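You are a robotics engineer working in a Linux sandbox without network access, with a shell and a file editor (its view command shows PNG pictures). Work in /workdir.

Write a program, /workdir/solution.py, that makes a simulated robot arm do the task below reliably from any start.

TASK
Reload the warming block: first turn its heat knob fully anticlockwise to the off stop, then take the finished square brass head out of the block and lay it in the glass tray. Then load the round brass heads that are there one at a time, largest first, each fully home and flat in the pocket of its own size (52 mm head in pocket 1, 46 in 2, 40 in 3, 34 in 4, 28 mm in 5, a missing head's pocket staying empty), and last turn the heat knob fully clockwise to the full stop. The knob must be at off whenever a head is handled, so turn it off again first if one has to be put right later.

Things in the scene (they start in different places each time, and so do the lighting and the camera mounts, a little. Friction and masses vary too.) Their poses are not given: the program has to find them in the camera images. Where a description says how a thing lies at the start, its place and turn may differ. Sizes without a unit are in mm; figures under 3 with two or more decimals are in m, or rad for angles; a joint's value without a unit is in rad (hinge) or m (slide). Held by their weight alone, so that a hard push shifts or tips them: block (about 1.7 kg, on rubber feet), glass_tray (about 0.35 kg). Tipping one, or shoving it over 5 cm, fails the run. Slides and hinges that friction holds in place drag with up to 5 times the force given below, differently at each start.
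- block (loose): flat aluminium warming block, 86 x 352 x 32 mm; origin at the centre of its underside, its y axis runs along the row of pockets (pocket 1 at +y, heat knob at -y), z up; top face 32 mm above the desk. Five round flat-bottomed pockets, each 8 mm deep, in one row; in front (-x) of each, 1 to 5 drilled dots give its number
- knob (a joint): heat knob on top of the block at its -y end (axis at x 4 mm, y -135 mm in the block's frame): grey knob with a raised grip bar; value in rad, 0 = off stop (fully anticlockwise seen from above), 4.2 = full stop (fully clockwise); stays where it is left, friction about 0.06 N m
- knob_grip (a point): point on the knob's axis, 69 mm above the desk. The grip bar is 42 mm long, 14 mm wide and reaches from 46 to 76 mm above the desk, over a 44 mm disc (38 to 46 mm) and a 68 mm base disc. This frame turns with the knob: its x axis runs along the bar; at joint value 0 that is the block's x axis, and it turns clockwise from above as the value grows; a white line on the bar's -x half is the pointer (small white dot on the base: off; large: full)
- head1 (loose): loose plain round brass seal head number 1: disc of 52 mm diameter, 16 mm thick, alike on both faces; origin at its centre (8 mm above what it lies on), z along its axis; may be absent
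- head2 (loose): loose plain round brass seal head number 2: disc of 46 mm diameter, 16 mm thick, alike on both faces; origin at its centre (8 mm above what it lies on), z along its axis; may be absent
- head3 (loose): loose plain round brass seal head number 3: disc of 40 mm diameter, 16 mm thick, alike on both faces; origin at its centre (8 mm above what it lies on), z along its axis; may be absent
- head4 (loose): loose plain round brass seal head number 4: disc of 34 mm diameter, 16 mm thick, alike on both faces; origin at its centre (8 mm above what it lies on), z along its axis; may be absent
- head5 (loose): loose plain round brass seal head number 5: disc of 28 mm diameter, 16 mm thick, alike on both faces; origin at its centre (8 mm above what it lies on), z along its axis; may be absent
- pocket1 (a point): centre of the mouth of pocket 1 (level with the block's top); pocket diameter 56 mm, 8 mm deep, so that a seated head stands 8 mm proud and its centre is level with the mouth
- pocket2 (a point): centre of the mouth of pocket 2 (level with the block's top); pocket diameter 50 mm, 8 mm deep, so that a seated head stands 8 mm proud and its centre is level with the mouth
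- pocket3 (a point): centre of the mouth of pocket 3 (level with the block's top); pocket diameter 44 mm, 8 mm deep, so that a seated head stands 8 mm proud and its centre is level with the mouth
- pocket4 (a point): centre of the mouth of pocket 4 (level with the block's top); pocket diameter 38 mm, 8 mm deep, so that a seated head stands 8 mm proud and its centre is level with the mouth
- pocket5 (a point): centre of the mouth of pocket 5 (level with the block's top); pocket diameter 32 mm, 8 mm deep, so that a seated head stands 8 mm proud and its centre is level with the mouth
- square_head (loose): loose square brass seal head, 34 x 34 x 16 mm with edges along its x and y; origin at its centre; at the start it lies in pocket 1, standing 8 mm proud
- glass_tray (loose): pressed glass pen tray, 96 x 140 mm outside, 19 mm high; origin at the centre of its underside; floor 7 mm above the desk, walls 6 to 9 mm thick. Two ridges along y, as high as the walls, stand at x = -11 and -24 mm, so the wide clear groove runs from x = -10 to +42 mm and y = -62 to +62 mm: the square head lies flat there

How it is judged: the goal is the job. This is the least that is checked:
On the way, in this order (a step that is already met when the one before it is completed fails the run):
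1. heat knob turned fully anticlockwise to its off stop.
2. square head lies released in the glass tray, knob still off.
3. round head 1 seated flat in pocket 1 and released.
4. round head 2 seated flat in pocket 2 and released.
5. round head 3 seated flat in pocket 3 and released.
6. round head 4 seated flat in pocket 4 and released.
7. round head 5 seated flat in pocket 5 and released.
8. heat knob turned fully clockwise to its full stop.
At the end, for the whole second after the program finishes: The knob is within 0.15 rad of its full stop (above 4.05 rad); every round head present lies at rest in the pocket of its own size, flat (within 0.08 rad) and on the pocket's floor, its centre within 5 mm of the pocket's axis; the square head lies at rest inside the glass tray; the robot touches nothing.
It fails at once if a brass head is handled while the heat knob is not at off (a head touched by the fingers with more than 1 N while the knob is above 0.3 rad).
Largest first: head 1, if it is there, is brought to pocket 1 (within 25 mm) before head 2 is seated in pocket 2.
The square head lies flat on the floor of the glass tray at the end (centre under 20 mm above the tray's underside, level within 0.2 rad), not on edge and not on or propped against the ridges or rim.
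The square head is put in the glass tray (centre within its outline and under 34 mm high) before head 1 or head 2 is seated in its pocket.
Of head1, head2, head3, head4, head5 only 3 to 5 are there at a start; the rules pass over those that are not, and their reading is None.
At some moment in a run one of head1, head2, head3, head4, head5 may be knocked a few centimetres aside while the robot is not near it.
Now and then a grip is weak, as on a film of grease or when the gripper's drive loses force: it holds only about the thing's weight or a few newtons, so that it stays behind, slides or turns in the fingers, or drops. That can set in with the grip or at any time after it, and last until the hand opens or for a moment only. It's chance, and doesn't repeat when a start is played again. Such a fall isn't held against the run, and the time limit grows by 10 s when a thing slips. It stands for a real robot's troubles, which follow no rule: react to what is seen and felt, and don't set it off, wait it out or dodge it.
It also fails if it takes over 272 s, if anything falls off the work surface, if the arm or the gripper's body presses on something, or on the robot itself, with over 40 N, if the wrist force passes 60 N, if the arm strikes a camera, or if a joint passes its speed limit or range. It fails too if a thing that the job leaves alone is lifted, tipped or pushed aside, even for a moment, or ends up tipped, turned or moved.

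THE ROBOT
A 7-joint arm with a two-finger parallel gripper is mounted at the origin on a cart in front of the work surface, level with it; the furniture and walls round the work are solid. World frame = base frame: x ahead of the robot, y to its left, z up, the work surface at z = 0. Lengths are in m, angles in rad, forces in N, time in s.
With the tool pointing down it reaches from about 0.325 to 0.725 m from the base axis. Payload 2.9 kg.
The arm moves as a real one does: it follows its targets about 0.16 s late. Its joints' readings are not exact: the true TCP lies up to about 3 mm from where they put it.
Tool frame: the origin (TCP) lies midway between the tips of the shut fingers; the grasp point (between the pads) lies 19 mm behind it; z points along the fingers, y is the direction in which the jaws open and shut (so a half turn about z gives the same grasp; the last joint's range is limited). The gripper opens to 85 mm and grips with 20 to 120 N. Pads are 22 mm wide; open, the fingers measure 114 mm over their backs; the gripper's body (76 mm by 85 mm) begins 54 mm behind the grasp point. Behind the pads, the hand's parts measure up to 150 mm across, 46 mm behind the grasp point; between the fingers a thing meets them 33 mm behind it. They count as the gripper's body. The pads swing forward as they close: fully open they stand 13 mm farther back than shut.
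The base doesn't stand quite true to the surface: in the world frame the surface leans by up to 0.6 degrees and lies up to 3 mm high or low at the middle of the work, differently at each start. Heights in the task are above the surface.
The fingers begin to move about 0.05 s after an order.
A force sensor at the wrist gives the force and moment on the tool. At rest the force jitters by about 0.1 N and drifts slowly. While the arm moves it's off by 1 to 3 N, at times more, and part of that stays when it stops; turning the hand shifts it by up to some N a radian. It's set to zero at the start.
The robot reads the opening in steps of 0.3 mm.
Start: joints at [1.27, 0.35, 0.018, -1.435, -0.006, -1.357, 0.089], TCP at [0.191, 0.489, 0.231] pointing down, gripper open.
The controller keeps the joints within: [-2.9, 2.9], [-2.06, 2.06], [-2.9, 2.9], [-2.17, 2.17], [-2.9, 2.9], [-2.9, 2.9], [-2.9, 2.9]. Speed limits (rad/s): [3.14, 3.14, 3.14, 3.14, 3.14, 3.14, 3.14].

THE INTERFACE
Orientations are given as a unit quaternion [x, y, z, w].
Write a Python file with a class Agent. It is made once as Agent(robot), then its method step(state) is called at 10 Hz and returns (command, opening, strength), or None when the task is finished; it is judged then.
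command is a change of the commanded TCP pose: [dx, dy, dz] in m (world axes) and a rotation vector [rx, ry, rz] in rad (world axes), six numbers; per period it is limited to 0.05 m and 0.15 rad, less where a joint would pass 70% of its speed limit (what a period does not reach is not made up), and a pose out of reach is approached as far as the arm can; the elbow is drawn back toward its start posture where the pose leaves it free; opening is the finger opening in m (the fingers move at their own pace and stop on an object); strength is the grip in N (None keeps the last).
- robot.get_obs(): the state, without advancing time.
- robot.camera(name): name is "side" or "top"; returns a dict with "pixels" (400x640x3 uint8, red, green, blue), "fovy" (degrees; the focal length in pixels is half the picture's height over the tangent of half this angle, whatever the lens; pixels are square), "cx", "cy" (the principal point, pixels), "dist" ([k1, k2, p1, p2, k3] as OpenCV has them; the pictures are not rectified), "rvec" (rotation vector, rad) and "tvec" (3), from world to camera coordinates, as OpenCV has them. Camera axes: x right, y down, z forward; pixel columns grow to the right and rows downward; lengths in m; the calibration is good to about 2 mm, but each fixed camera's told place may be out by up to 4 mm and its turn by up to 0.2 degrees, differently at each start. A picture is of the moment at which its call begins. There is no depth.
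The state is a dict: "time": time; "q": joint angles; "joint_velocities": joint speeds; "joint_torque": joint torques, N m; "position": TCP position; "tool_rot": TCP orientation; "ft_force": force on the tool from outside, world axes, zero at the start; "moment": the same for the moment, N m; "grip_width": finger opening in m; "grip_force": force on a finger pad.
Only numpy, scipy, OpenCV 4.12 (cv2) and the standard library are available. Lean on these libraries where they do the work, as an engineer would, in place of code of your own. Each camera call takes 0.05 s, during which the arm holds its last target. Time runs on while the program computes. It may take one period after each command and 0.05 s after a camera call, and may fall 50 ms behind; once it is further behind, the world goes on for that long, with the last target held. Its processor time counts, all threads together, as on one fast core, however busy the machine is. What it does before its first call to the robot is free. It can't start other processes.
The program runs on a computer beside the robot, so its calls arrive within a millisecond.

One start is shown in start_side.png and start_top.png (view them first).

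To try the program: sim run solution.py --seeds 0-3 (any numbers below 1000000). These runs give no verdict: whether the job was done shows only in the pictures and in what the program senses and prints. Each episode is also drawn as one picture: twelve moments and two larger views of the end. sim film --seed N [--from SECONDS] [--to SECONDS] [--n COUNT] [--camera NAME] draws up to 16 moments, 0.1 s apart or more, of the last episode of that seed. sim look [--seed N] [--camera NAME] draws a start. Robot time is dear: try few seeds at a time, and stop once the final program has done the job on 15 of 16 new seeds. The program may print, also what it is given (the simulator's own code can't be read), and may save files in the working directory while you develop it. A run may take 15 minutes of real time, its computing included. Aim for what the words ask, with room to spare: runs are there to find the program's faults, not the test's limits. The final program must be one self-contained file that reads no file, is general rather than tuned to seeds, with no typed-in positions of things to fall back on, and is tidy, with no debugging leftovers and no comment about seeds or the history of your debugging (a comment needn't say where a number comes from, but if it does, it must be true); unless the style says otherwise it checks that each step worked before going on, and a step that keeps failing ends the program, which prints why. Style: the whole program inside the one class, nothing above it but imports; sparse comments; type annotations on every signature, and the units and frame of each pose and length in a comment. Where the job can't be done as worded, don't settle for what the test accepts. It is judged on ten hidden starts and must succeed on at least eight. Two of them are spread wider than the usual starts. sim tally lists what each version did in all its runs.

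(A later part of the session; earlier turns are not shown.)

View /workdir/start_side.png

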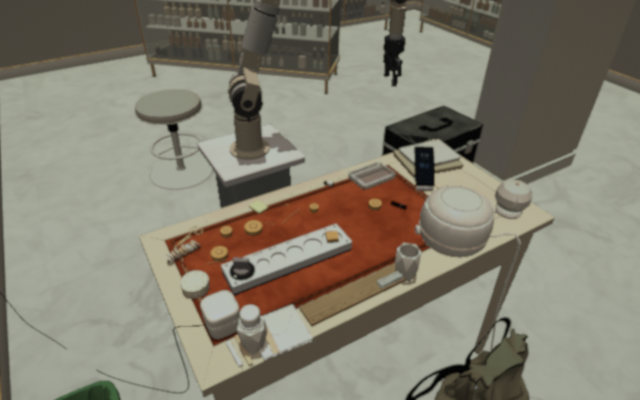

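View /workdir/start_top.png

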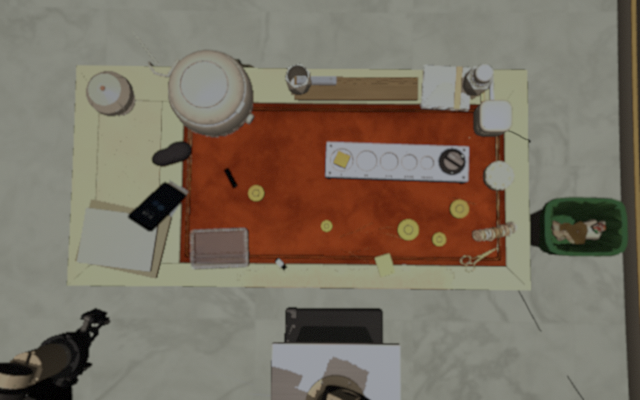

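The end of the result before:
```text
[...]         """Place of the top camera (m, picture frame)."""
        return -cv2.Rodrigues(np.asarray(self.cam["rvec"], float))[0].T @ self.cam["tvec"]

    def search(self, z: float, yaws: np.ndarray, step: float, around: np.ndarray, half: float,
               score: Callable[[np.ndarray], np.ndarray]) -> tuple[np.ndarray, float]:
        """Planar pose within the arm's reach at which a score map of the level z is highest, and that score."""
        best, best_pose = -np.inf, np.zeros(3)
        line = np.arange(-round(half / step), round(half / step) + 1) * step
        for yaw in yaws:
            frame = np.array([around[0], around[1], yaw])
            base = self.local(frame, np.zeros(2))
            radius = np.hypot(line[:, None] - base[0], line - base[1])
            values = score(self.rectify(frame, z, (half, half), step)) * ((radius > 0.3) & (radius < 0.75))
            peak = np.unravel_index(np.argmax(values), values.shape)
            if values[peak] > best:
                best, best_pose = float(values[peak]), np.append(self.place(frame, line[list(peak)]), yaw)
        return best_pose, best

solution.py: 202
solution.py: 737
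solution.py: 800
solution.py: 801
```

```bash
cd /workdir && cat > /tmp/e.py <<'EOF'
exec(open('ed.py').read())
rep("""            self.pos = anchor + np.clip(self.tcp() + 1.8e-4 * force - anchor, (-0.012, -0.012, -0.003), (0.012, 0.012, 0.004))
""","""            shift = self.tcp() + 1.8e-4 * force - anchor
            self.pos = anchor + np.clip(shift, (-0.012, -0.012, -0.003), (0.012, 0.012, 0.004))
""")
rep("""        step, (hx, hy) = 0.0005, self.BLOCK_HALF
""","""        step, (hx, hy) = 0.0005, self.BLOCK_HALF
        edges = ((hx, np.arange(-0.1, 0.165, 0.01)), (hy, np.arange(-0.024, 0.025, 0.008)))  # m, block frame
""")
rep("for axis, edge, stations in ((0, hx, np.arange(-0.1, 0.165, 0.01)), (1, hy, np.arange(-0.024, 0.025, 0.008))):","for axis, (edge, stations) in enumerate(edges):")
rep("""            lines = [np.all(np.abs(grid @ self.turn(-value) + (x, 0)) < (0.009, 0.0015), axis=-1) for x in (-0.011, 0.011)]
            parts = [np.ones_like(base), (base > 0.034) & ~whole, (disc < 0.022) & ~whole, whole & ~bar[-1], bar[-1], *lines]
""","""            on_bar = grid @ self.turn(-value)
            lines = [np.all(np.abs(on_bar + (x, 0)) < (0.009, 0.0015), axis=-1) for x in (-0.011, 0.011)]
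            parts = [np.ones_like(base), (base > 0.034) & ~whole, (disc < 0.022) & ~whole,
                     whole & ~bar[-1], bar[-1], *lines]
""")
rep("        self.yaw = 0.0\n","        self.yaw = 0.0  # rad, arm frame: the yaw the tool should have\n")
rep("self.strength = 20.0\n","self.strength = 20.0  # N\n")
rep("None  # the stop at which","None  # rad: the stop at which")
rep("Push over a head that stands on its edge, toward the freer side.","Push over a head that stands on its edge, toward the freer side.")
rep('''    def tcp(self) -> np.ndarray:
''','''    def tcp(self) -> np.ndarray:
        """Where the TCP is (m, arm frame)."""
''')
rep('''    def pocket(self, number: int) -> np.ndarray:
''','''    def pocket(self, number: int) -> np.ndarray:
        """Centre of a pocket (m, picture frame)."""
''')
rep('''    def place(self, pose: np.ndarray, point: np.ndarray | tuple[float, float]) -> np.ndarray:
''','''    def place(self, pose: np.ndarray, point: np.ndarray | tuple[float, float]) -> np.ndarray:
        """A point (m) of a planar pose's own frame, in the frame that holds the pose; local() is the reverse."""
''')
rep('''    def to_arm(self, xy: np.ndarray) -> np.ndarray:
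''','''    def to_arm(self, xy: np.ndarray) -> np.ndarray:
        """A point (m) of the picture frame in the arm frame."""
''')
rep('''    def find_block(self) -> np.ndarray:
''','''    def find_block(self) -> np.ndarray:
        """The block's planar pose (picture frame); its top face also sets the white balance."""

''')
rep('''"""The tray's pose, wholly within half (m) of a planar pose and within twist (rad) of its yaw."""''','''"""The tray's planar pose (picture frame), within half (m) of the pose around and twist (rad) of its yaw."""''')
rep('''"""White-balanced view of the level z round a planar pose; rows run along its x, columns along its y."""''','''"""White-balanced view of the level z round a planar pose (m, picture frame); rows run along its x."""''')
rep('''    def find_brass(self) -> list[dict]:
''','''    def find_brass(self) -> list[dict]:
        """Outlines (m, picture frame) of all the heads that lie face up."""
''')
save()
EOF
python3 /tmp/e.py; awk 'length>120{print FILENAME": "FNR}' solution.py; time sim run dbg.py --seeds 1130,1037,101
```

```text
seed 1130: ran (157.02 s, 1.67 s of it while the program computed)
  peaks (forces smoothed over 0.04 s; joint_speed as a share of its limit): {'wrist_N': 17.76, 'joint_speed': 0.5}
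  printed:
    0.0 blk [629.5 -73.8  -8.9] k2.20 0:[632  63] 1:[ 485 -117] 2:[ 495 -359] 3:[496 130] 4:[ 377 -244] 5:[506  26]
    16.2 blk [628.3 -73.4 -12.3] k0.00 0:[631  63] 1:[ 485 -117] 2:[ 495 -358] 3:[496 130] 4:[ 377 -244] 5:[506  26]
    34.9 blk [628.3 -73.4 -12.4] 0:home[21.7 -8.9] 1:[ 485 -117] 2:[ 495 -358] 3:[496 130] 4:[ 377 -244] 5:[506  26]
       insert 2.2s hang 6.2 touches [[0.0, 0.0, 0.3]] inn [3.4, -2.0, -0.5, -0.2, -0.0, 1.3]
    53.1 blk [628.3 -73.4 -12.4] 0:home[21.6 -8.9] 1:home[ 1.8 -0.7] 2:[ 495 -358] 3:[496 130] 4:[ 377 -244] 5:[506  26]
       insert 2.2s hang 7.1 touches [[0.0, -0.0, 0.0]] inn [1.8, 0.7]
    74.7 blk [628.3 -73.4 -12.2] 0:home[21.6 -9. ] 1:home[ 1.7 -0.6] 2:home[1.  0.3] 3:[496 130] 4:[ 377 -244] 5:[506  26]
       insert 2.3s hang 8.0 touches [[0.0, 0.0, -0.3]] inn [-0.7, 0.6]
    92.7 blk [628.3 -73.4 -12.3] 0:home[21.7 -9. ] 1:home[ 1.8 -0.7] 2:home[0.8 0.4] 3:home[ 0.7 -0.5] 4:[ 377 -244] 5:[506  26]
       insert 2.0s hang 8.4 touches [[0.0, -0.0, -0.3]] inn [0.6, 0.5]
    111.4 blk [628.3 -73.4 -12.6] 0:home[21.6 -9. ] 1:home[ 1.7 -0.7] 2:home[0.9 0.4] 3:home[ 0.6 -0.6] 4:home[ 1.  -0.4] 5:[506  26]
       insert 2.4s hang 9.1 touches [[0.1, -0.0, -0.3]] inn [0.9, 0.3]
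    129.8 blk [628.3 -73.4 -12.3] 0:home[21.7 -9. ] 1:home[ 1.7 -0.6] 2:home[1.  0.4] 3:home[ 0.7 -0.6] 4:home[ 0.9 -0.4] 5:home[0.1 0.4]
    155.2 blk [628.1 -73.3 -14. ] k1.05 0:home[21.6 -9. ] 1:home[ 1.7 -0.7] 2:home[0.9 0.3] 3:home[ 0.7 -0.5] 4:home[ 0.8 -0.4] 5:home[0.2 0.4]
    Done: square head in the tray, round heads seated, knob at full.
    log 1799229252672110412 warp [-2.   0.1 -1.2 -5.5  0.4  1. ]
seed 1037: ran (153.99 s, 1.44 s of it while the program computed)
  peaks (forces smoothed over 0.04 s; joint_speed as a share of its limit): {'wrist_N': 17.93, 'joint_speed': 0.51}
  printed:
    0.0 blk [641.6 -69.2 -12. ] k1.43 0:[644  68] 1:[ 489 -158] 2:[513 -34] 3:[464 215] 4:[454  16] 5:[ 541 -223]
    15.8 blk [641.6 -69.2 -12.4] k0.00 0:[644  68] 1:[ 519 -112] 2:[513 -34] 3:[464 214] 4:[454  16] 5:[ 541 -223]
    34.9 blk [641.6 -69.2 -12.4] 0:home[19.5 -9.5] 1:[ 519 -112] 2:[512 -34] 3:[464 214] 4:[454  16] 5:[ 541 -223]
       insert 2.6s hang 5.2 touches [[0.7, 0.0, 0.2]] inn [7.0, 0.8, 0.2, 0.0, -0.0, -0.0, 1.8, -1.8]
    54.1 blk [641.6 -69.2 -12.3] 0:home[19.6 -9.6] 1:home[ 0.8 -0.1] 2:[513 -34] 3:[464 215] 4:[454  16] 5:[ 541 -223]
       insert 2.4s hang 7.4 touches [[0.0, 0.0, 0.1]] inn [-0.1, -0.2]
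    72.1 blk [641.6 -69.2 -12.3] 0:home[19.6 -9.6] 1:home[ 0.7 -0.1] 2:home[0.1 0.3] 3:[464 214] 4:[454  17] 5:[ 541 -223]
       insert 2.1s hang 8.0 touches [[-0.0, -0.0, -0.1]] inn [0.0, -0.3]
    90.0 blk [641.6 -69.2 -12.5] 0:home[19.5 -9.6] 1:home[ 0.7 -0. ] 2:home[0.3 0.2] 3:home[-0.1  0.7] 4:[454  16] 5:[ 541 -223]
       insert 2.1s hang 8.7 touches [[0.0, -0.0, 0.1]] inn [-0.1, -0.8]
    107.8 blk [641.6 -69.2 -12.4] 0:home[19.4 -9.5] 1:home[ 0.7 -0.1] 2:home[0.2 0.3] 3:home[-0.2  0.7] 4:home[-0.4  0.2] 5:[ 541 -223]
       insert 2.2s hang 9.1 touches [[0.0, 0.2, 0.1]] inn [-0.5, -0.2]
    127.0 blk [641.6 -69.2 -12.4] 0:home[19.4 -9.6] 1:home[ 0.7 -0.1] 2:home[0.4 0.2] 3:home[-0.2  0.7] 4:home[-0.5  0.2] 5:home[-0.6  0.9]
    152.3 blk [641.6 -69.2 -12.3] k0.94 0:home[19.5 -9.6] 1:home[ 0.6 -0.1] 2:home[0.2 0.2] 3:home[-0.4  0.7] 4:home[-0.5  0.2] 5:home[-0.6  0.9]
    Done: square head in the tray, round heads seated, knob at full.
    log 1799229252487796376 warp [ 6.   0.1 -1.2  4.2 -0.7  0.6]
seed 101: ran (147.82 s, 1.47 s of it while the program computed)
  peaks (forces smoothed over 0.04 s; joint_speed as a share of its limit): {'wrist_N': 15.91, 'joint_speed': 0.44}
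  printed:
    0.0 blk [543.3 -26.5  97.1] k1.29 0:[529 110] 1:[427 119] 2:[ 475 -301] 3:[470 281] 4:[426 -41] 5:[ 336 -267]
    13.3 blk [543.2 -26.5  97.2] k3.11 0:[529 110] 1:[427 119] 2:[ 475 -301] 3:[470 281] 4:[426 -41] 5:[ 336 -267]
    31.9 blk [543.2 -26.5  97.3] 0:home[ 15.4 -10.9] 1:[427 119] 2:[ 441 -315] 3:[470 281] 4:[426 -41] 5:[ 336 -267]
       insert 2.2s hang 6.3 touches [[0.0, -0.0, 0.1]] inn [-0.0, 0.0, -0.0, 0.0, 0.0, 0.1, 0.1, 2.8, 2.0]
    48.2 blk [543.2 -26.5  97.3] 0:home[ 15.3 -10.9] 1:home[0.7 0.8] 2:[ 441 -315] 3:[470 281] 4:[426 -41] 5:[ 336 -267]
       insert 2.9s hang 6.9 touches [[1.4, 0.3, 0.3]] inn [0.6, -0.6]
    67.8 blk [543.2 -26.5  97.3] 0:home[ 15.3 -10.8] 1:home[0.7 0.7] 2:home[ 0.5 -0. ] 3:[470 281] 4:[426 -41] 5:[ 336 -267]
       insert 2.1s hang 8.2 touches [[0.0, 0.0, 0.2]] inn [-0.9, 0.2]
    84.4 blk [543.2 -26.5  97.2] 0:home[ 15.3 -10.8] 1:home[0.7 0.7] 2:home[ 0.5 -0. ] 3:home[-0.8 -0.6] 4:[426 -41] 5:[ 336 -267]
       insert 2.3s hang 8.7 touches [[0.0, -0.0, 0.1]] inn [-0.8, 0.6]
    101.3 blk [543.2 -26.5  97.3] 0:home[ 15.3 -10.9] 1:home[0.7 0.7] 2:home[ 0.5 -0.1] 3:home[-0.8 -0.6] 4:home[-1.1  0.1] 5:[ 336 -267]
       insert 2.4s hang 8.4 touches [[0.1, -0.3, 0.3]] inn [-1.2, -0.2]
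    120.7 blk [543.2 -26.5  97.3] 0:home[ 15.3 -10.9] 1:home[0.7 0.7] 2:home[ 0.5 -0.1] 3:home[-0.8 -0.6] 4:home[-1.1  0.1] 5:home[-0.8 -0.6]
    146.1 blk [543.1 -26.4  96.3] k1.08 0:home[ 15.2 -10.9] 1:home[0.7 0.8] 2:home[0.5 0. ] 3:home[-0.8 -0.6] 4:home[-1.2  0.1] 5:home[-0.8 -0.6]
    Done: square head in the tray, round heads seated, knob at full.
    log 1799229252828691375 warp [ 0.8 -0.1  0.9  0.9 -1.2  1.2]
seed 101 drawn, picture: /workdir/pics/film_57_101.png
seed 1037 drawn, picture: /workdir/pics/film_57_1037.png
seed 1130 drawn, picture: /workdir/pics/film_57_1130.png
3 run

real	2m34.651s
user	0m0.031s
sys	0m0.000s
```

View /workdir/pics/film_57_1130.png

```bash
cd /workdir && cat > fl.py <<'EOF'
import sys,pickle,glob,numpy as np,cv2
rows=[]
for i in sys.argv[1:]:
    p=pickle.load(open(glob.glob(f'logs/*{i}.pics')[0],'rb'))
    a,b=p[0][1]['pixels'][...,::-1],p[-1][1]['pixels'][...,::-1]
    d=np.clip(cv2.absdiff(a,b).astype(int)*3,0,255).astype(np.uint8)
    rows.append(np.hstack([a,b,d]))
cv2.imwrite('fl.png',np.vstack(rows))
EOF
python3 fl.py 110412 796376 691375
```

View /workdir/fl.png

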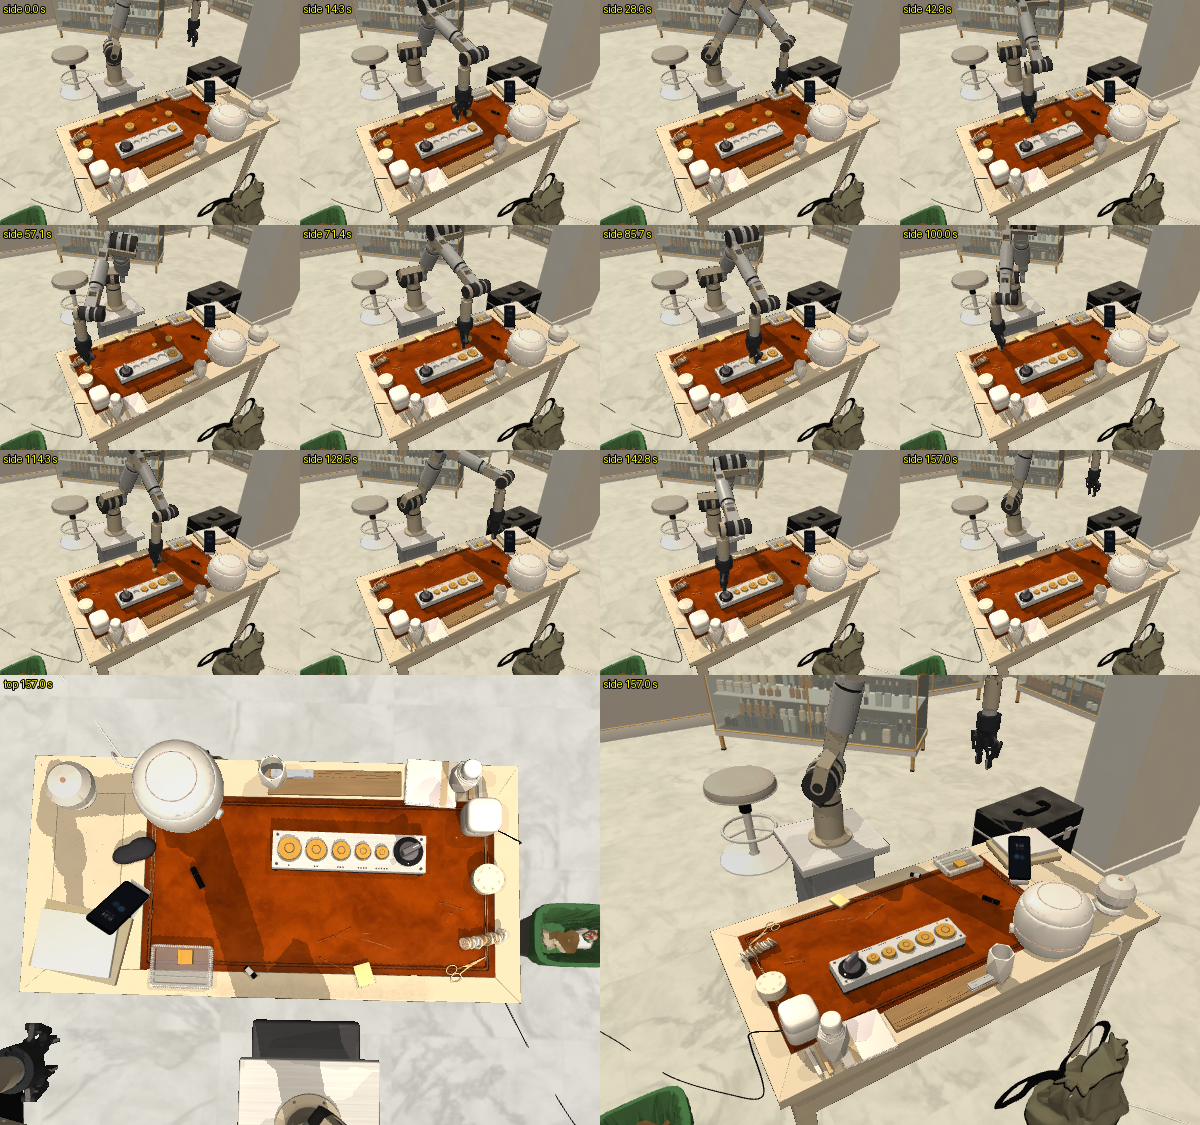

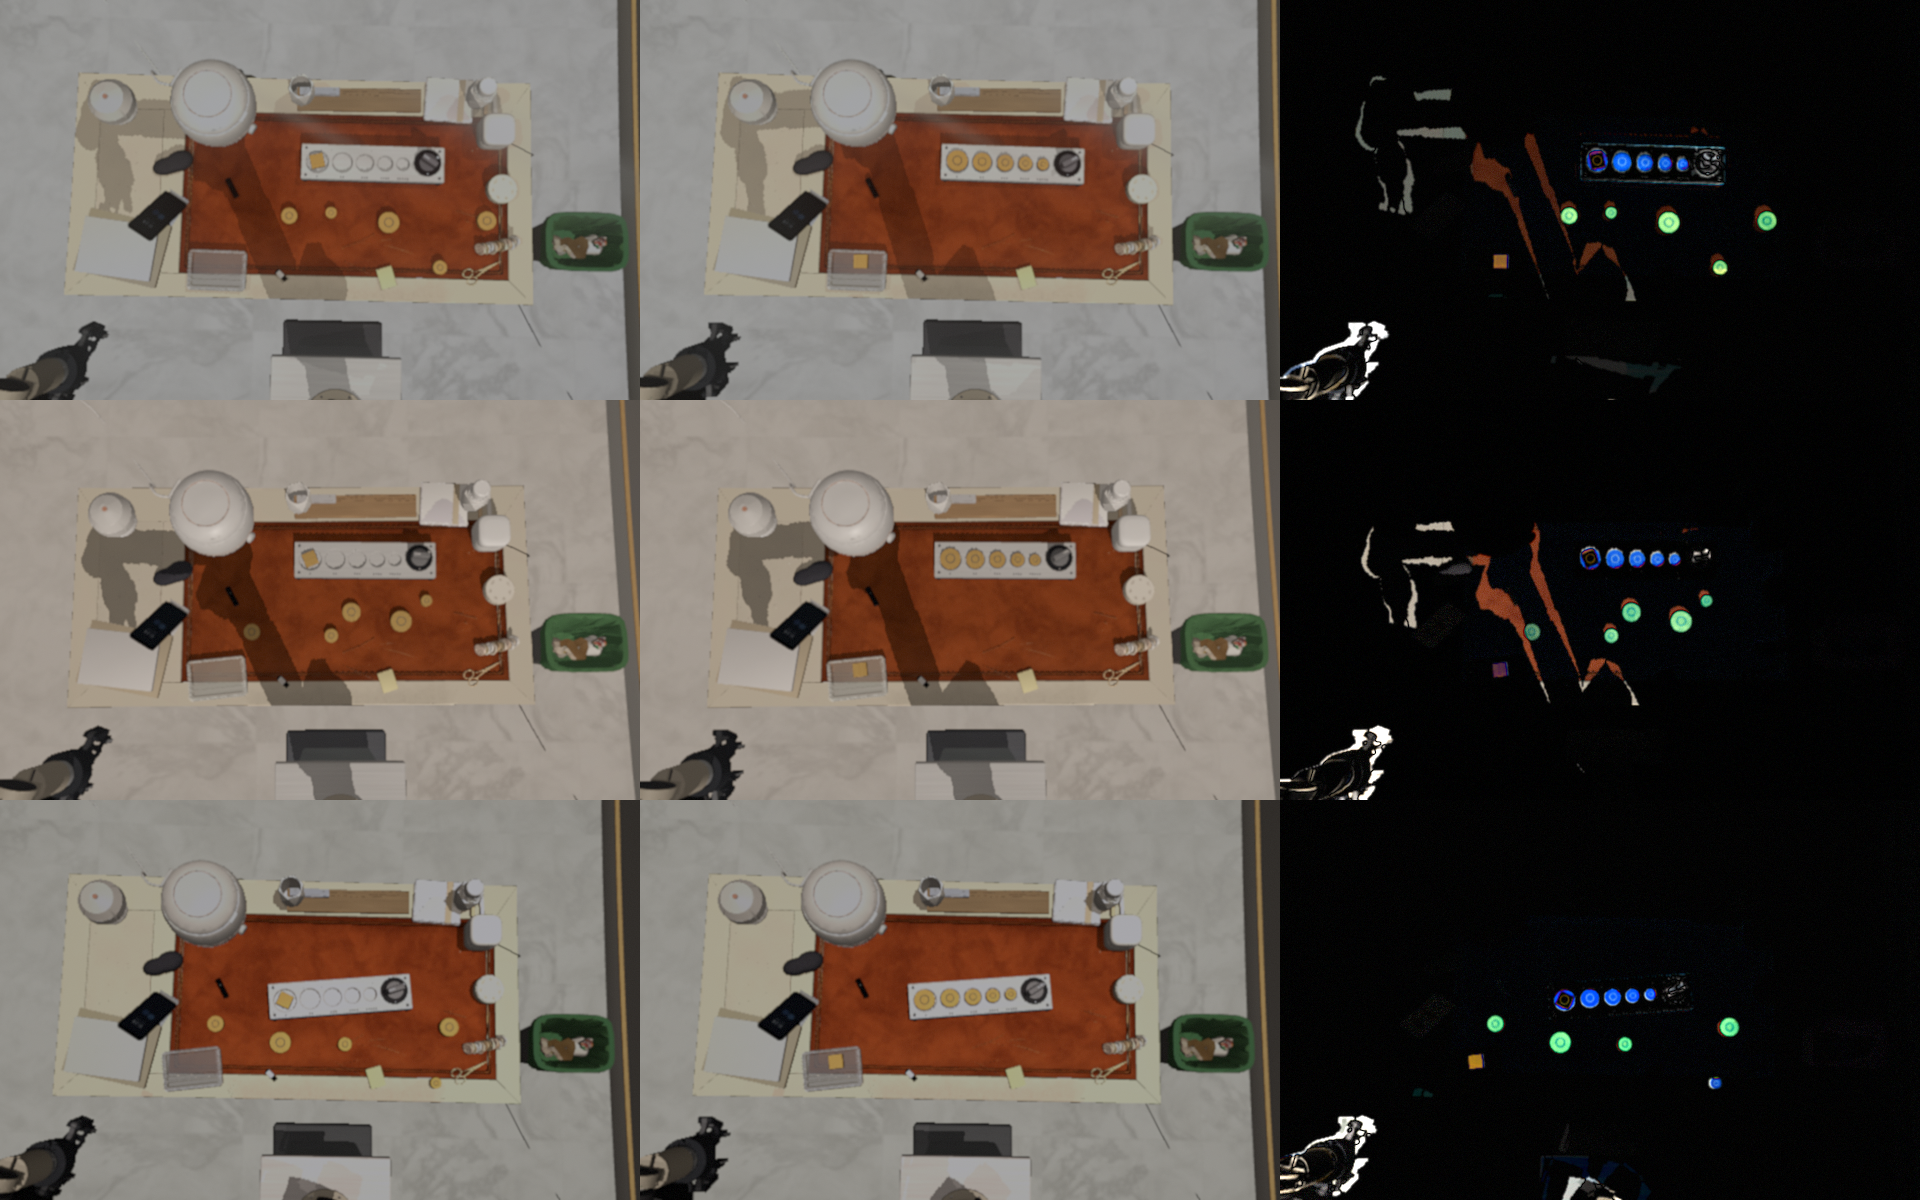

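```bash
cd /workdir && cat > kn.py <<'EOF'
import sys,pickle,glob,numpy as np
for i in sys.argv[1:]:
    L=pickle.load(open(glob.glob(f'logs/*{i}.pkl')[0],'rb'))
    seg=[];prev=False
    for k,s in enumerate(L):
        on='twist' in s['tag'] and 'grip_bar' not in s['tag'] and 'average' not in s['tag']
        if on and not prev: seg.append([k,k])
        if on: seg[-1][1]=k
        prev=on
    yw=lambda s:s['yaw']+((2*np.arctan2(s['tool_rot'][1],s['tool_rot'][0])-s['yaw']+np.pi)%(2*np.pi)-np.pi)
    print(i,[(round(L[a]['time'],1),round(yw(L[a]),3),round(yw(L[b]),3),round(yw(L[b])-yw(L[a]),3)) for a,b in seg])
    a,b=seg[-1]
    print('  ',[(round(yw(s),3),round(s['moment'][2],2),round(s['grip_width']*1e3,1)) for s in L[b-9:b+5]])
EOF
python3 kn.py 110412 796376 691375 | sed 's/np.float64//g'
python3 - <<'EOF'
import cv2,numpy as np
o=[]
for s in (1130,1037,101):
    im=cv2.imread(f'/workdir/pics/film_57_{s}.png')[675:,:600]
    o.append(cv2.resize(im[130:260,250:470],None,fx=3,fy=3,interpolation=cv2.INTER_CUBIC))
cv2.imwrite('/workdir/k.png',np.hstack(o))
EOF
```

View /workdir/k.png

```text
110412 [(8.4, (-2.214), (-0.003), (2.211)), (136.2, (-0.018), (-3.015), (-2.997)), (148.4, (0.104), (-1.116), (-1.22))]
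   [((-0.985), (0.25), 13.4), ((-1.007), (0.22), 13.4), ((-1.025), (0.23), 13.4), ((-1.042), (0.23), 13.4), ((-1.058), (0.23), 13.4), ((-1.073), (0.25), 13.4), ((-1.088), (0.22), 13.4), ((-1.1), (0.44), 13.4), ((-1.111), (0.62), 13.4), ((-1.116), (0.63), 13.4), ((-1.108), (0.49), 13.4), ((-1.108), (0.0), 19.3), ((-1.103), (-0.01), 34.2), ((-1.099), (-0.01), 44.0)]
796376 [(8.5, (-1.441), (0.061), (1.502)), (133.2, (-0.012), (-3.004), (-2.992)), (145.5, (0.116), (-1.098), (-1.214))]
   [((-0.963), (0.14), 13.4), ((-0.985), (0.13), 13.4), ((-1.004), (0.14), 13.4), ((-1.021), (0.14), 13.4), ((-1.038), (0.12), 13.4), ((-1.053), (0.13), 13.4), ((-1.068), (0.13), 13.4), ((-1.082), (0.11), 13.4), ((-1.094), (0.4), 13.4), ((-1.098), (0.42), 13.4), ((-1.085), (0.04), 13.4), ((-1.081), (-0.01), 19.3), ((-1.075), (-0.01), 34.2), ((-1.072), (0.0), 44.0)]
691375 [(6.7, (-1.193), (0.14), (1.333)), (126.7, (0.094), (-3.045), (-3.139)), (139.7, (0.075), (-0.997), (-1.072))]
   [((-0.87), (0.24), 13.4), ((-0.889), (0.23), 13.4), ((-0.906), (0.26), 13.4), ((-0.922), (0.25), 13.4), ((-0.938), (0.24), 13.4), ((-0.954), (0.23), 13.4), ((-0.969), (0.24), 13.4), ((-0.983), (0.31), 13.4), ((-0.995), (0.54), 13.4), ((-0.997), (0.54), 13.4), ((-0.981), (0.04), 13.4), ((-0.978), (-0.02), 19.3), ((-0.971), (-0.0), 34.2), ((-0.967), (-0.02), 44.0)]
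```

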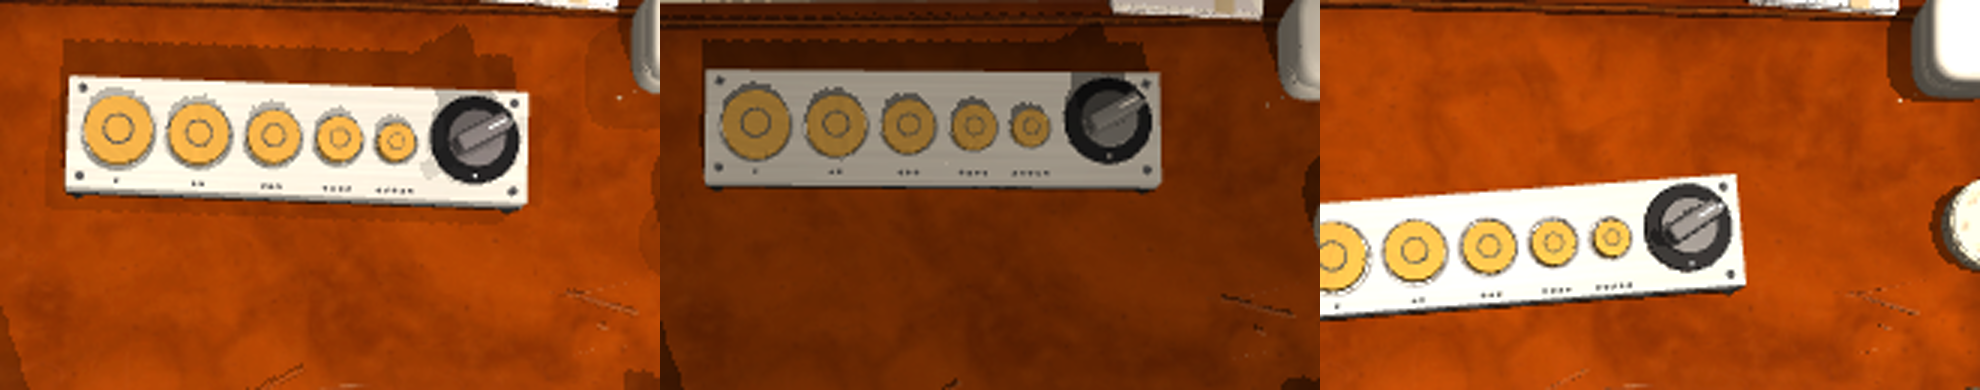

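```bash
cd /workdir && cat > /tmp/e.py <<'EOF'
exec(open('ed.py').read())
rep("stop, np.pi)) > 0.17:","stop, np.pi)) > 0.25:")
save()
EOF
python3 /tmp/e.py
cat > inj3.py <<'EOF'

B2=Agent
class Agent(B2):
    once=False
    def turn_knob(s,stop):
        yield from super().turn_knob(stop)
        if stop and not s.once:
            s.once=True; n=max(s.home); s.home.discard(n); s.force=n; print('INJ: unseat',n)
    def seen_home(s,n):
        if getattr(s,'force',None)==n and s.where()=='' or (getattr(s,'force',None)==n and s.knob_stop==0.0):
            s.force=None; return False
        return super().seen_home(n)
    def where(s):
        try: return super().where() or '-'
        except Exception: return '-'
EOF
cat dbg.py inj3.py > t.py; sim run t.py --seeds 1081
```

```text
seed 1081: ran (57.43 s, 0.92 s of it while the program computed)
  peaks (forces smoothed over 0.04 s; joint_speed as a share of its limit): {'wrist_N': 18.04, 'joint_speed': 0.45}
  printed:
    0.0 blk [ 562.5  -23.  -139.8] k1.22 0:[582 112] 3:[ 493 -336] 4:[485 158] 5:[ 402 -190]
    12.9 blk [ 562.3  -23.  -141. ] k0.00 0:[582 112] 3:[ 493 -336] 4:[485 158] 5:[ 402 -190]
    32.0 blk [ 562.3  -23.  -141.2] 0:home[19.5 -8.4] 3:[ 493 -336] 4:[485 158] 5:[ 402 -190]
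       insert 2.3s hang 7.2 touches [[0.1, -0.0, 1.0]] inn [1.5, -0.4, -0.4, -0.2, -0.1, 0.0, 0.6, -2.5]
    51.6 blk [ 562.3  -23.1 -141.1] 0:home[19.5 -8.4] 3:None 4:[548 197] 5:[ 402 -190]
    51.6 s, moving head 3: it isn't seen in its place
    52.3 blk [ 562.3  -23.  -141.1] 0:home[19.4 -8.4] 3:None 4:[548 197] 5:[ 402 -190]
    52.3 s, moving head 3: it is out of sight
    53.0 blk [ 562.3  -23.  -141. ] 0:home[19.5 -8.3] 3:None 4:[548 197] 5:[ 402 -190]
    53.0 s, moving head 3: it is out of sight
    53.8 blk [ 562.3  -23.1 -141.1] 0:home[19.4 -8.4] 3:None 4:[548 197] 5:[ 402 -190]
    53.8 s, moving head 3: it is out of sight
    54.5 blk [ 562.3  -23.  -141.1] 0:home[19.3 -8.3] 3:None 4:[548 197] 5:[ 402 -190]
    54.5 s, moving head 3: it is out of sight
    55.3 blk [ 562.3  -23.1 -141.2] 0:home[19.4 -8.4] 3:None 4:[548 197] 5:[ 402 -190]
    55.3 s, moving head 3: it is out of sight
    56.1 blk [ 562.3  -23.  -140.9] 0:home[19.4 -8.3] 3:None 4:[548 197] 5:[ 402 -190]
    Stopped: moving head 3 keeps failing: it is out of sight
    log 1799229446345942973 warp [ 1.1  0.2 -1.1 -1.8  0.1  0.4]
seed 1081 drawn, picture: /workdir/pics/film_58_1081.png
1 run
```

```bash
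cd /workdir && python3 - <<'EOF'
import pickle,glob,numpy as np,cv2
p=pickle.load(open(glob.glob('logs/*942973.pics')[0],'rb'))
a,b=p[0][1]['pixels'][...,::-1],p[3][1]['pixels'][...,::-1]
cv2.imwrite('k.png',np.hstack([cv2.resize(x[80:300,220:520],None,fx=3,fy=3,interpolation=cv2.INTER_CUBIC) for x in (a,b)]))
EOF
cat lk.py; cat lk2.py
```

View /workdir/k.png

```text
import glob,cv2,numpy as np,sys
from solution import Agent
from vt import load
C=[load(s)['top'][0] for s in range(24)]
c0=dict(C[0]); c0['rvec']=np.mean([c['rvec'] for c in C],0); c0['tvec']=np.mean([c['tvec'] for c in C],0)
class R:
    def camera(s,n): return s.c
r=R(); T=[]; S=[]
import lk2
for sd,c in lk2.cams():
    f=f'looks/{sd:4d}'; r.c=c; v=Agent(r)
    try: v.survey()
    except Exception as e: print(f,e); continue
    extra=[o for o in v.find_brass() if all(np.linalg.norm(o['xy']-h['xy'])>.001 for h in v.heads.values())]
    if extra: print(f,'extra',[(o['xy'].round(2).tolist(),round(o['size']*1e3,1),round(o['corners']*1e3,1),round(o['rough']*1e3,1)) for o in extra])
    for n,h in v.heads.items():
        if h['rough']>.0008 or (n and abs(h['size']-v.SIZE[n]+.0006)>.0012) or (not n and not .0016<h['corners']<.0026): print(f,n,h['xy'].round(2),round(h['size']*1e3,1),round(h['corners']*1e3,1),round(h['rough']*1e3,1))
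    up=[(x,v.find_upright(x)) for x in v.SIZE.values()]; up=[u for u in up if u[1] is not None]
    if up: print(f,'upright',up)
    faces=[]
    for n,h in v.heads.items():
        p=v.rectify(np.append(h['xy'],0),h['top'],(.008,.008),.002); faces.append(np.percentile(p[...,1]-p[...,2],20))
    im=np.clip(v.rectify(v.WORK,.016,(.27,.46),.003)**.45*200,0,255).astype(np.uint8).copy()
    px=lambda p:np.round((p-v.WORK[:2])/.003+[90,153])[...,::-1].astype(np.int32)
    for n,h in v.heads.items(): cv2.circle(im,tuple(map(int,px(h['xy']))),3,(0,0,255),-1)
    cv2.polylines(im,[px(v.place(v.tray,np.array([[1,1],[1,-1],[-1,-1],[-1,1]])*v.TRAY_HALF))],True,(0,255,0))
    im=im[::-1,::-1].copy(); cv2.putText(im,f[6:10],(2,175),0,.4,(255,255,255))
    T.append(im); S.append([*v.block,*v.tray,v.read_knob(),min(faces),max(h['rough'] for h in v.heads.values())*1e3,len(v.heads),min(np.linalg.norm(h['xy']) for h in v.heads.values()),max(abs(h['size']-v.SIZE[n]+.0006) for n,h in v.heads.items() if n)*1e3])
S=np.array(S); np.set_printoptions(precision=3,suppress=True,linewidth=200); print(S.min(0)); print(S.max(0))
T+=[T[0]*0]*6
for k in range(0,len(T)-59,60): cv2.imwrite(f'L{k//60}.png',np.vstack([np.hstack(T[k+i:k+i+6]) for i in range(0,60,6)])[...,::-1])
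import glob,cv2,numpy as np,sys,os
from solution import Agent
from vt import load
C=[load(s)['top'][0] for s in range(24)]
c0=dict(C[0]); c0['rvec']=np.mean([c['rvec'] for c in C],0); c0['tvec']=np.mean([c['tvec'] for c in C],0)
class R:
    def camera(s,n): return s.c
r=R()
def cams():
    for s in list(range(24))+list(range(1000,1150)):
        yield s,(load(s)['top'][0] if os.path.exists(f'data/s{s}.pkl') else dict(c0,pixels=cv2.imread(f'looks/{s}.png')[...,::-1].copy()))
if __name__=='__main__':
  H=[];N=[];B=[];M=[]
  for s,c in cams():
    r.c=c; v=Agent(r)
    try: v.survey()
    except Exception as e: print(s,e,v.block.round(3),list(v.heads))
    if v.white[0]==1: continue
    col=lambda xy,z,h:np.median(v.rectify(np.append(xy,0),z,(h,h),.002).reshape(-1,3),0)
    for n,h in v.heads.items(): H.append([s,*col(h['xy'],h['top'],.008)])
    N.append([s,*col(np.array([.345,-.12]),0,.004)]); B.append([s,*col(np.array([.315,-.22]),0,.004)]); M.append([s,*col(np.array([.71,.1]),0,.01)])
  np.set_printoptions(precision=2,suppress=True,linewidth=200)
  for n,A in zip(('head','note','border','mat'),(H,N,B,M)):
    A=np.array(A); q=[0,1,10,50,90,99,100]
    print(n,'B/G',np.percentile(A[:,3]/A[:,2],q),'G/R',np.percentile(A[:,2]/A[:,1],q),'G-B',np.percentile(A[:,2]-A[:,3],q))
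```

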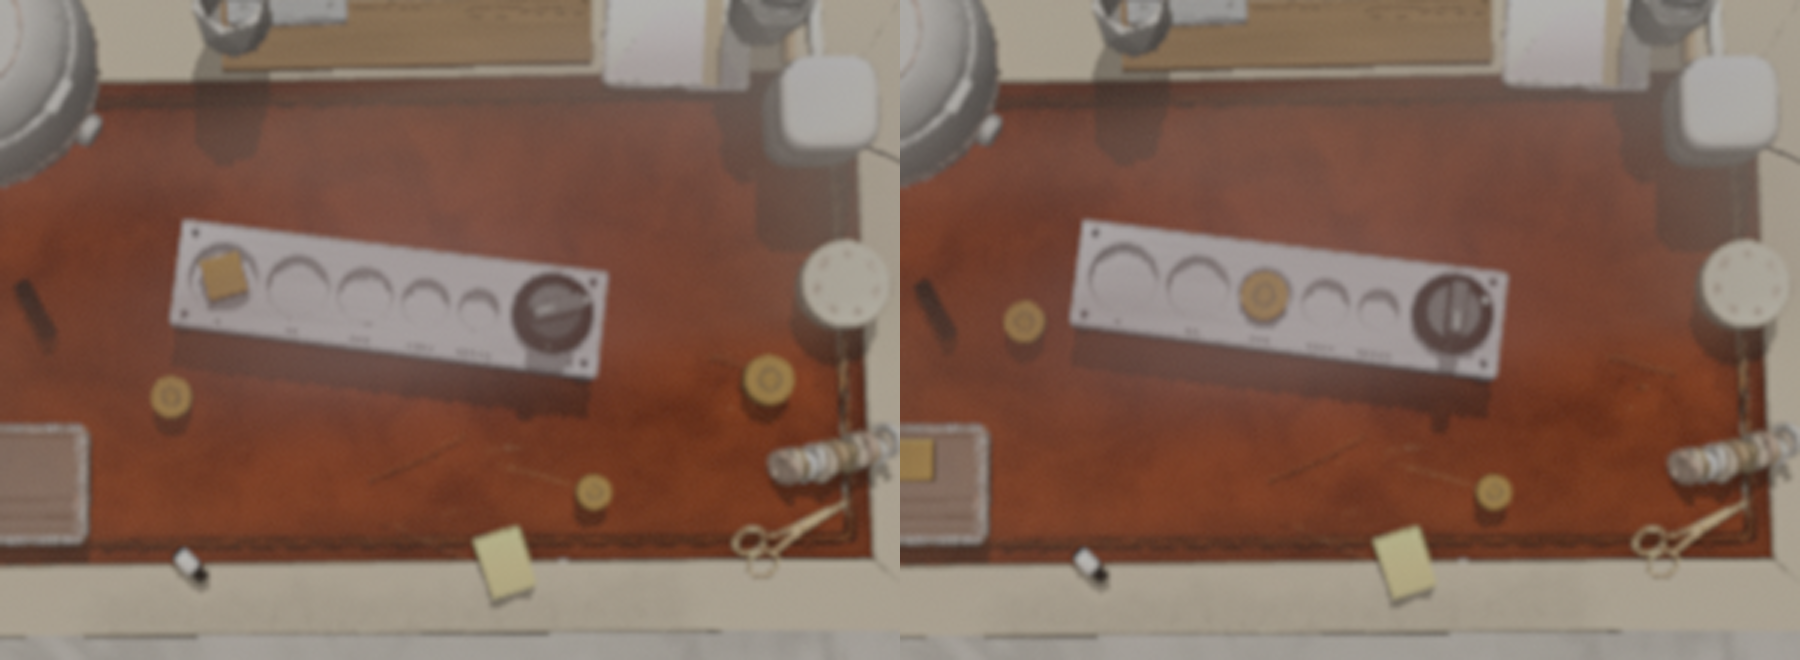

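```bash
cd /workdir && cat > fz.py <<'EOF'
import pickle,glob,numpy as np,cv2
from solution import Agent
np.set_printoptions(precision=3,suppress=True,linewidth=200)
class R:
    def camera(s,n): return s.c
r=R()
p=pickle.load(open(glob.glob('logs/*942973.pics')[0],'rb'))
r.c=p[0][1]; v=Agent(r); v.survey(); print(v.white)
r.c=p[3][1]; v.shoot()
col=lambda xy,z,h:np.median(v.rectify(np.append(xy,0),z,(h,h),.002).reshape(-1,3),0)
print('h3',col(v.pocket(3),.04,.008),'h4',col(np.array([.548,.197]),.016,.008),'h5',col(np.array([.402,-.19]),.016,.006))
print(v.trace(v.pocket(3),.04))
L=(r.c['pixels']/255.)**2.2
d=cv2.erode(L[...,2].astype(np.float32),np.ones((75,75),np.uint8))
cv2.imwrite('k.png',np.vstack([np.hstack([np.clip(L[...,2]*255/.15,0,255),np.clip(d*255/.15,0,255)]),np.hstack([np.clip(v.image[...,2]*255/.15,0,255),v.is_brass(v.image/v.white)*255])]))
print(L[150:200:4,340,2]); print(d[150:200:4,340])
EOF
python3 fz.py; python3 lk2.py
```

View /workdir/k.png

```text
[0.35  0.313 0.311]
h3 [0.691 0.489 0.259] h4 [0.673 0.432 0.17 ] h5 [0.787 0.554 0.19 ]
{'xy': array([0.568, 0.003]), 'top': 0.04, 'size': np.float64(0.024804834662148847), 'corners': np.float64(0.00015871555775664323), 'rough': np.float64(0.0029276048329764473), 'yaw': np.float64(1.0892439917025254), 'brass': np.float64(0.5052083333333334)}
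[0.049 0.051 0.053 0.307 0.334 0.142 0.101 0.099 0.099 0.096 0.33  0.284 0.058]
[0.033 0.033 0.033 0.033 0.033 0.033 0.027 0.021 0.019 0.016 0.014 0.014 0.013]
head B/G [0.21 0.24 0.27 0.31 0.35 0.38 0.44] G/R [0.51 0.56 0.62 0.7  0.95 1.   1.01] G-B [0.11 0.28 0.33 0.44 0.59 0.73 0.76]
note B/G [0.1  0.13 0.45 0.55 0.64 0.7  0.72] G/R [0.14 0.16 0.71 0.96 1.01 1.08 1.17] G-B [0.03 0.04 0.16 0.43 0.5  0.56 0.57]
border B/G [0.24 0.54 0.67 0.77 0.81 0.85 0.87] G/R [0.17 0.6  0.82 0.91 1.   1.01 1.01] G-B [0.06 0.09 0.16 0.21 0.3  0.36 0.56]
mat B/G [0.09 0.1  0.13 0.16 0.33 0.99 1.  ] G/R [0.11 0.12 0.13 0.16 0.23 1.   1.  ] G-B [0.   0.01 0.03 0.05 0.07 0.09 0.44]
[ WARN:0@0.800] global loadsave.cpp:1063 imwrite_ Unsupported depth image for selected encoder is fallbacked to CV_8U.
```

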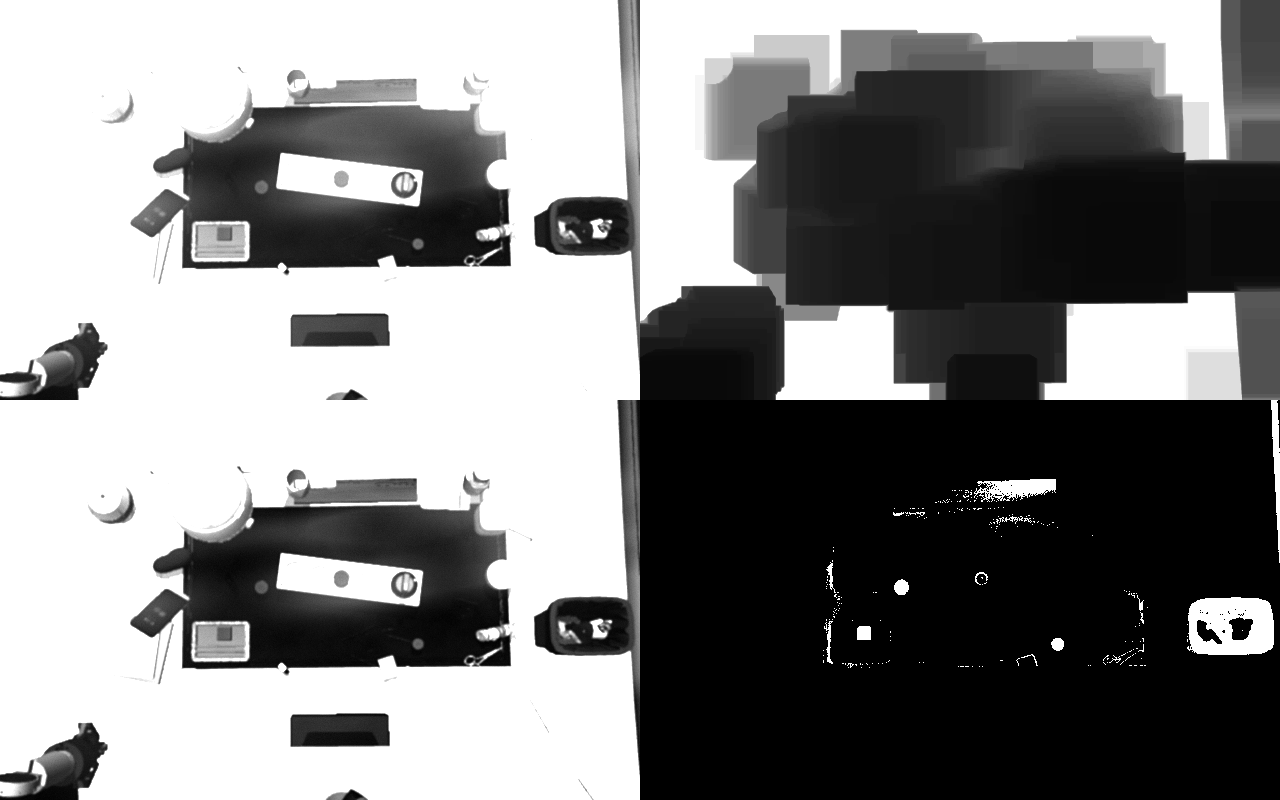

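```bash
cd /workdir && cp solution.py old1.py && cat > /tmp/e.py <<'EOF'
exec(open('ed.py').read())
between('''    def is_brass(colours''','''        """Outline (m, picture frame) of the brass face''','''    def is_brass(colours: np.ndarray, palest: float = 0.48) -> np.ndarray:
        """Judged by ratios, so that it holds in shadow too; palest is the most blue allowed, as a share of green."""
        red, green, blue = np.moveaxis(colours, -1, 0)
        return (blue < palest * green) & (green - blue > np.maximum(0.3 * (red - blue), 0.04))

    def trace(self, centre: np.ndarray, z: float, palest: float) -> dict:
''')
rep("""            limit = np.argmin(np.column_stack([self.is_brass(profile) | (radii < 0.011), np.zeros(rays, bool)]), axis=1)
""","""            brass = self.is_brass(profile, palest)
            limit = np.argmin(np.column_stack([brass | (radii < 0.011), np.zeros(rays, bool)]), axis=1)
""")
rep("face = profile[:, radii < max(0.8 * fit[0], 0.009)]","face = brass[:, radii < max(0.8 * fit[0], 0.009)]")
rep('"brass": np.mean(self.is_brass(face))}','"brass": np.mean(face)}')
s=s[:s.index("    def find_brass(self)")]+'''    def find_brass(self, palest: float) -> list[dict]:
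        """Outlines (m, picture frame) of the heads that lie face up, and of whatever looks like one."""
        step, z = 0.002, self.THICK
        mask = self.is_brass(self.rectify(self.WORK, z, self.WORK_HALF, step), palest).astype(np.uint8)
        depth = cv2.distanceTransform(cv2.morphologyEx(mask, cv2.MORPH_CLOSE, np.ones((3, 3))), cv2.DIST_L2, 5)
        eye, found = self.eye(), []
        for _ in range(25):
            i, j = np.unravel_index(np.argmax(depth), depth.shape)
            if depth[i, j] * step <= 0.008:
                break
            cv2.circle(depth, (int(j), int(i)), int(depth[i, j] + 6), 0, -1)
            xy = self.place(self.WORK, (np.array([i, j]) - np.array(depth.shape) // 2) * step)
            top = z + self.TRAY_FLOOR * self.in_tray(xy)
            if self.on_block(xy + (eye[:2] - xy) * 0.024 / eye[2]):
                top = self.BLOCK_TOP - self.POCKET_DEPTH + self.THICK
            thing = self.trace(xy + (eye[:2] - xy) * (top - z) / eye[2], top, palest)
            largest = 0.041 if thing["corners"] > 0.0016 else 0.056
            if thing["brass"] > 0.88 and thing["rough"] < 0.003 and 0.023 < thing["size"] < largest:
                found.append(thing)
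        return found

    def find_heads(self) -> list[dict]:
        """Glare pales brass to the colour of paper, so a pale outline counts only if round, or in block or tray."""
        pale = [thing for thing in self.find_brass(0.66)
                if thing["top"] > self.THICK or thing["rough"] + thing["corners"] < 0.001]
        found: list[dict] = []
        for thing in sorted(self.find_brass(0.48) + pale, key=lambda thing: thing["rough"]):
            if all(np.linalg.norm(thing["xy"] - other["xy"]) > 0.012 for other in found):
                found.append(thing)
        return found
'''
rep("outlines, numbers = self.find_brass(), list","outlines, numbers = self.find_heads(), list")
rep("np.ones((75, 75), np.uint8))  # the mat","np.ones((WW, WW), np.uint8))  # the mat")
s0=s
for w in (75,61,51):
    open(f'v{w}.py','w').write(s0.replace('WW',str(w)))
EOF
python3 /tmp/e.py
cat > fl2.py <<'EOF'
import sys,pickle,glob,importlib,time,numpy as np,cv2
cv2.setNumThreads(1)
import lk2, old1
A=importlib.import_module(sys.argv[1]).Agent; amp=float(sys.argv[2])
class R:
    def camera(s,n): return s.c
r=R(); rng=np.random.default_rng(0)
yy,xx=np.mgrid[:400,:640]
def flare(c):
    if not amp: return lambda c:c
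    a=rng.uniform(0,np.pi); x0,y0=rng.uniform(260,440),rng.uniform(150,250); sg=rng.uniform(18,35)
    d=(xx-x0)*np.sin(a)-(yy-y0)*np.cos(a); g=(amp*np.exp(-d**2/2/sg**2))[...,None]*[1,.95,.9]
    return lambda c:dict(c,pixels=(np.clip((c['pixels']/255.)**2.2+g,0,1)**(1/2.2)*255).round().astype(np.uint8))
cases=[(s,c,None) for s,c in lk2.cams()]
for f in sorted(glob.glob('logs/*.pics'))[-14:]:
    p=pickle.load(open(f,'rb'))
    if len(p)>3 and not '942973' in f: cases+=[(f[-11:-5],p[0][1],p[-1][1])]*3
bad=0;T=[];E=[];ex=0
for s,c,e in cases:
    r.c=c; o=old1.Agent(r); o.survey()
    fl=flare(c); r.c=fl(c); v=A(r)
    try:
        v.survey()
        if e is not None:
            r.c=e; o.shoot(); o.block=o.fit_block(o.block); o.match_heads(); r.c=fl(e); v.shoot(); v.block=v.fit_block(v.block)
        t=time.process_time(); v.match_heads(); T.append(time.process_time()-t)
    except Exception as x: print(s,x); bad+=1; continue
    if hasattr(v,'find_heads'): ex+=len(v.find_heads())>len(v.heads)
    if set(v.heads)!=set(o.heads) or any(v.heads[n] is None for n in v.heads): print(s,'heads',sorted(o.heads),[n for n in v.heads if v.heads[n]]); bad+=1; continue
    err=max(np.linalg.norm(v.heads[n]['xy']-o.heads[n]['xy']) for n in o.heads if o.heads[n]); E.append(err)
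    te=np.linalg.norm(v.tray[:2]-o.tray[:2]); be=np.linalg.norm(v.block[:2]-o.block[:2]); ke=abs(v.wrap(v.read_knob()-o.read_knob(),np.pi))
    if err>.0015 or te>.004 or be>.001 or ke>.15: print(s,'err',round(err*1e3,1),round(te*1e3,1),round(be*1e3,1),round(ke,2)); bad+=1
print(sys.argv[1:],'bad',bad,'of',len(cases),'extra',ex,'t',np.percentile(T,[50,100]).round(2),'err',(np.percentile(E,[50,100])*1e3).round(2))
EOF
nproc; for a in 0 0.055; do for m in old1 v75 v61 v51; do OMP_NUM_THREADS=1 python3 fl2.py $m $a > out_${m}_$a.txt 2>&1 & done; done; wait; tail -n 14 out_*
```

```text
4
==> out_old1_0.055.txt <==
1127 heads [0, 1, 2, 3, 4, 5] [1, 2, 4, 0, 5]
1141 the square head and at least three round ones should be seen
1147 the square head and at least three round ones should be seen
144021 heads [0, 1, 2, 3, 4, 5] [1, 3, 0]
144021 heads [0, 1, 2, 3, 4, 5] [2, 3, 4, 0, 5]
538372 heads [0, 2, 3, 5] [3, 5, 0]
538372 heads [0, 2, 3, 5] [3, 5, 0]
478483 the square head and at least three round ones should be seen
478483 the square head and at least three round ones should be seen
796376 heads [0, 1, 2, 3, 4, 5] [2, 3, 4, 0, 1]
796376 heads [0, 1, 2, 3, 4, 5] [3, 5, 0]
796376 heads [0, 1, 2, 3, 4, 5] [2, 4, 5, 0]
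110412 heads [0, 1, 2, 3, 4, 5] [4, 5, 0]
['old1', '0.055'] bad 47 of 213 extra 0 t [0.06 0.13] err [0.07 0.3 ]

==> out_old1_0.txt <==
['old1', '0'] bad 0 of 213 extra 0 t [0.05 0.12] err [0. 0.]

==> out_v51_0.055.txt <==
1022 heads [0, 1, 2, 3, 4, 5] [2, 5, 4, 1, 0]
['v51', '0.055'] bad 1 of 213 extra 0 t [0.16 0.65] err [0.07 0.29]

==> out_v51_0.txt <==
['v51', '0'] bad 0 of 213 extra 0 t [0.16 0.62] err [0.03 0.28]

==> out_v61_0.055.txt <==
1022 heads [0, 1, 2, 3, 4, 5] [2, 5, 4, 1, 0]
['v61', '0.055'] bad 1 of 213 extra 0 t [0.15 0.62] err [0.07 0.38]

==> out_v61_0.txt <==
['v61', '0'] bad 0 of 213 extra 0 t [0.15 0.66] err [0.03 0.39]

==> out_v75_0.055.txt <==
1022 heads [0, 1, 2, 3, 4, 5] [2, 5, 4, 1, 0]
['v75', '0.055'] bad 1 of 213 extra 0 t [0.14 0.61] err [0.07 0.39]

==> out_v75_0.txt <==
['v75', '0'] bad 0 of 213 extra 0 t [0.14 0.61] err [0.02 0.26]
```

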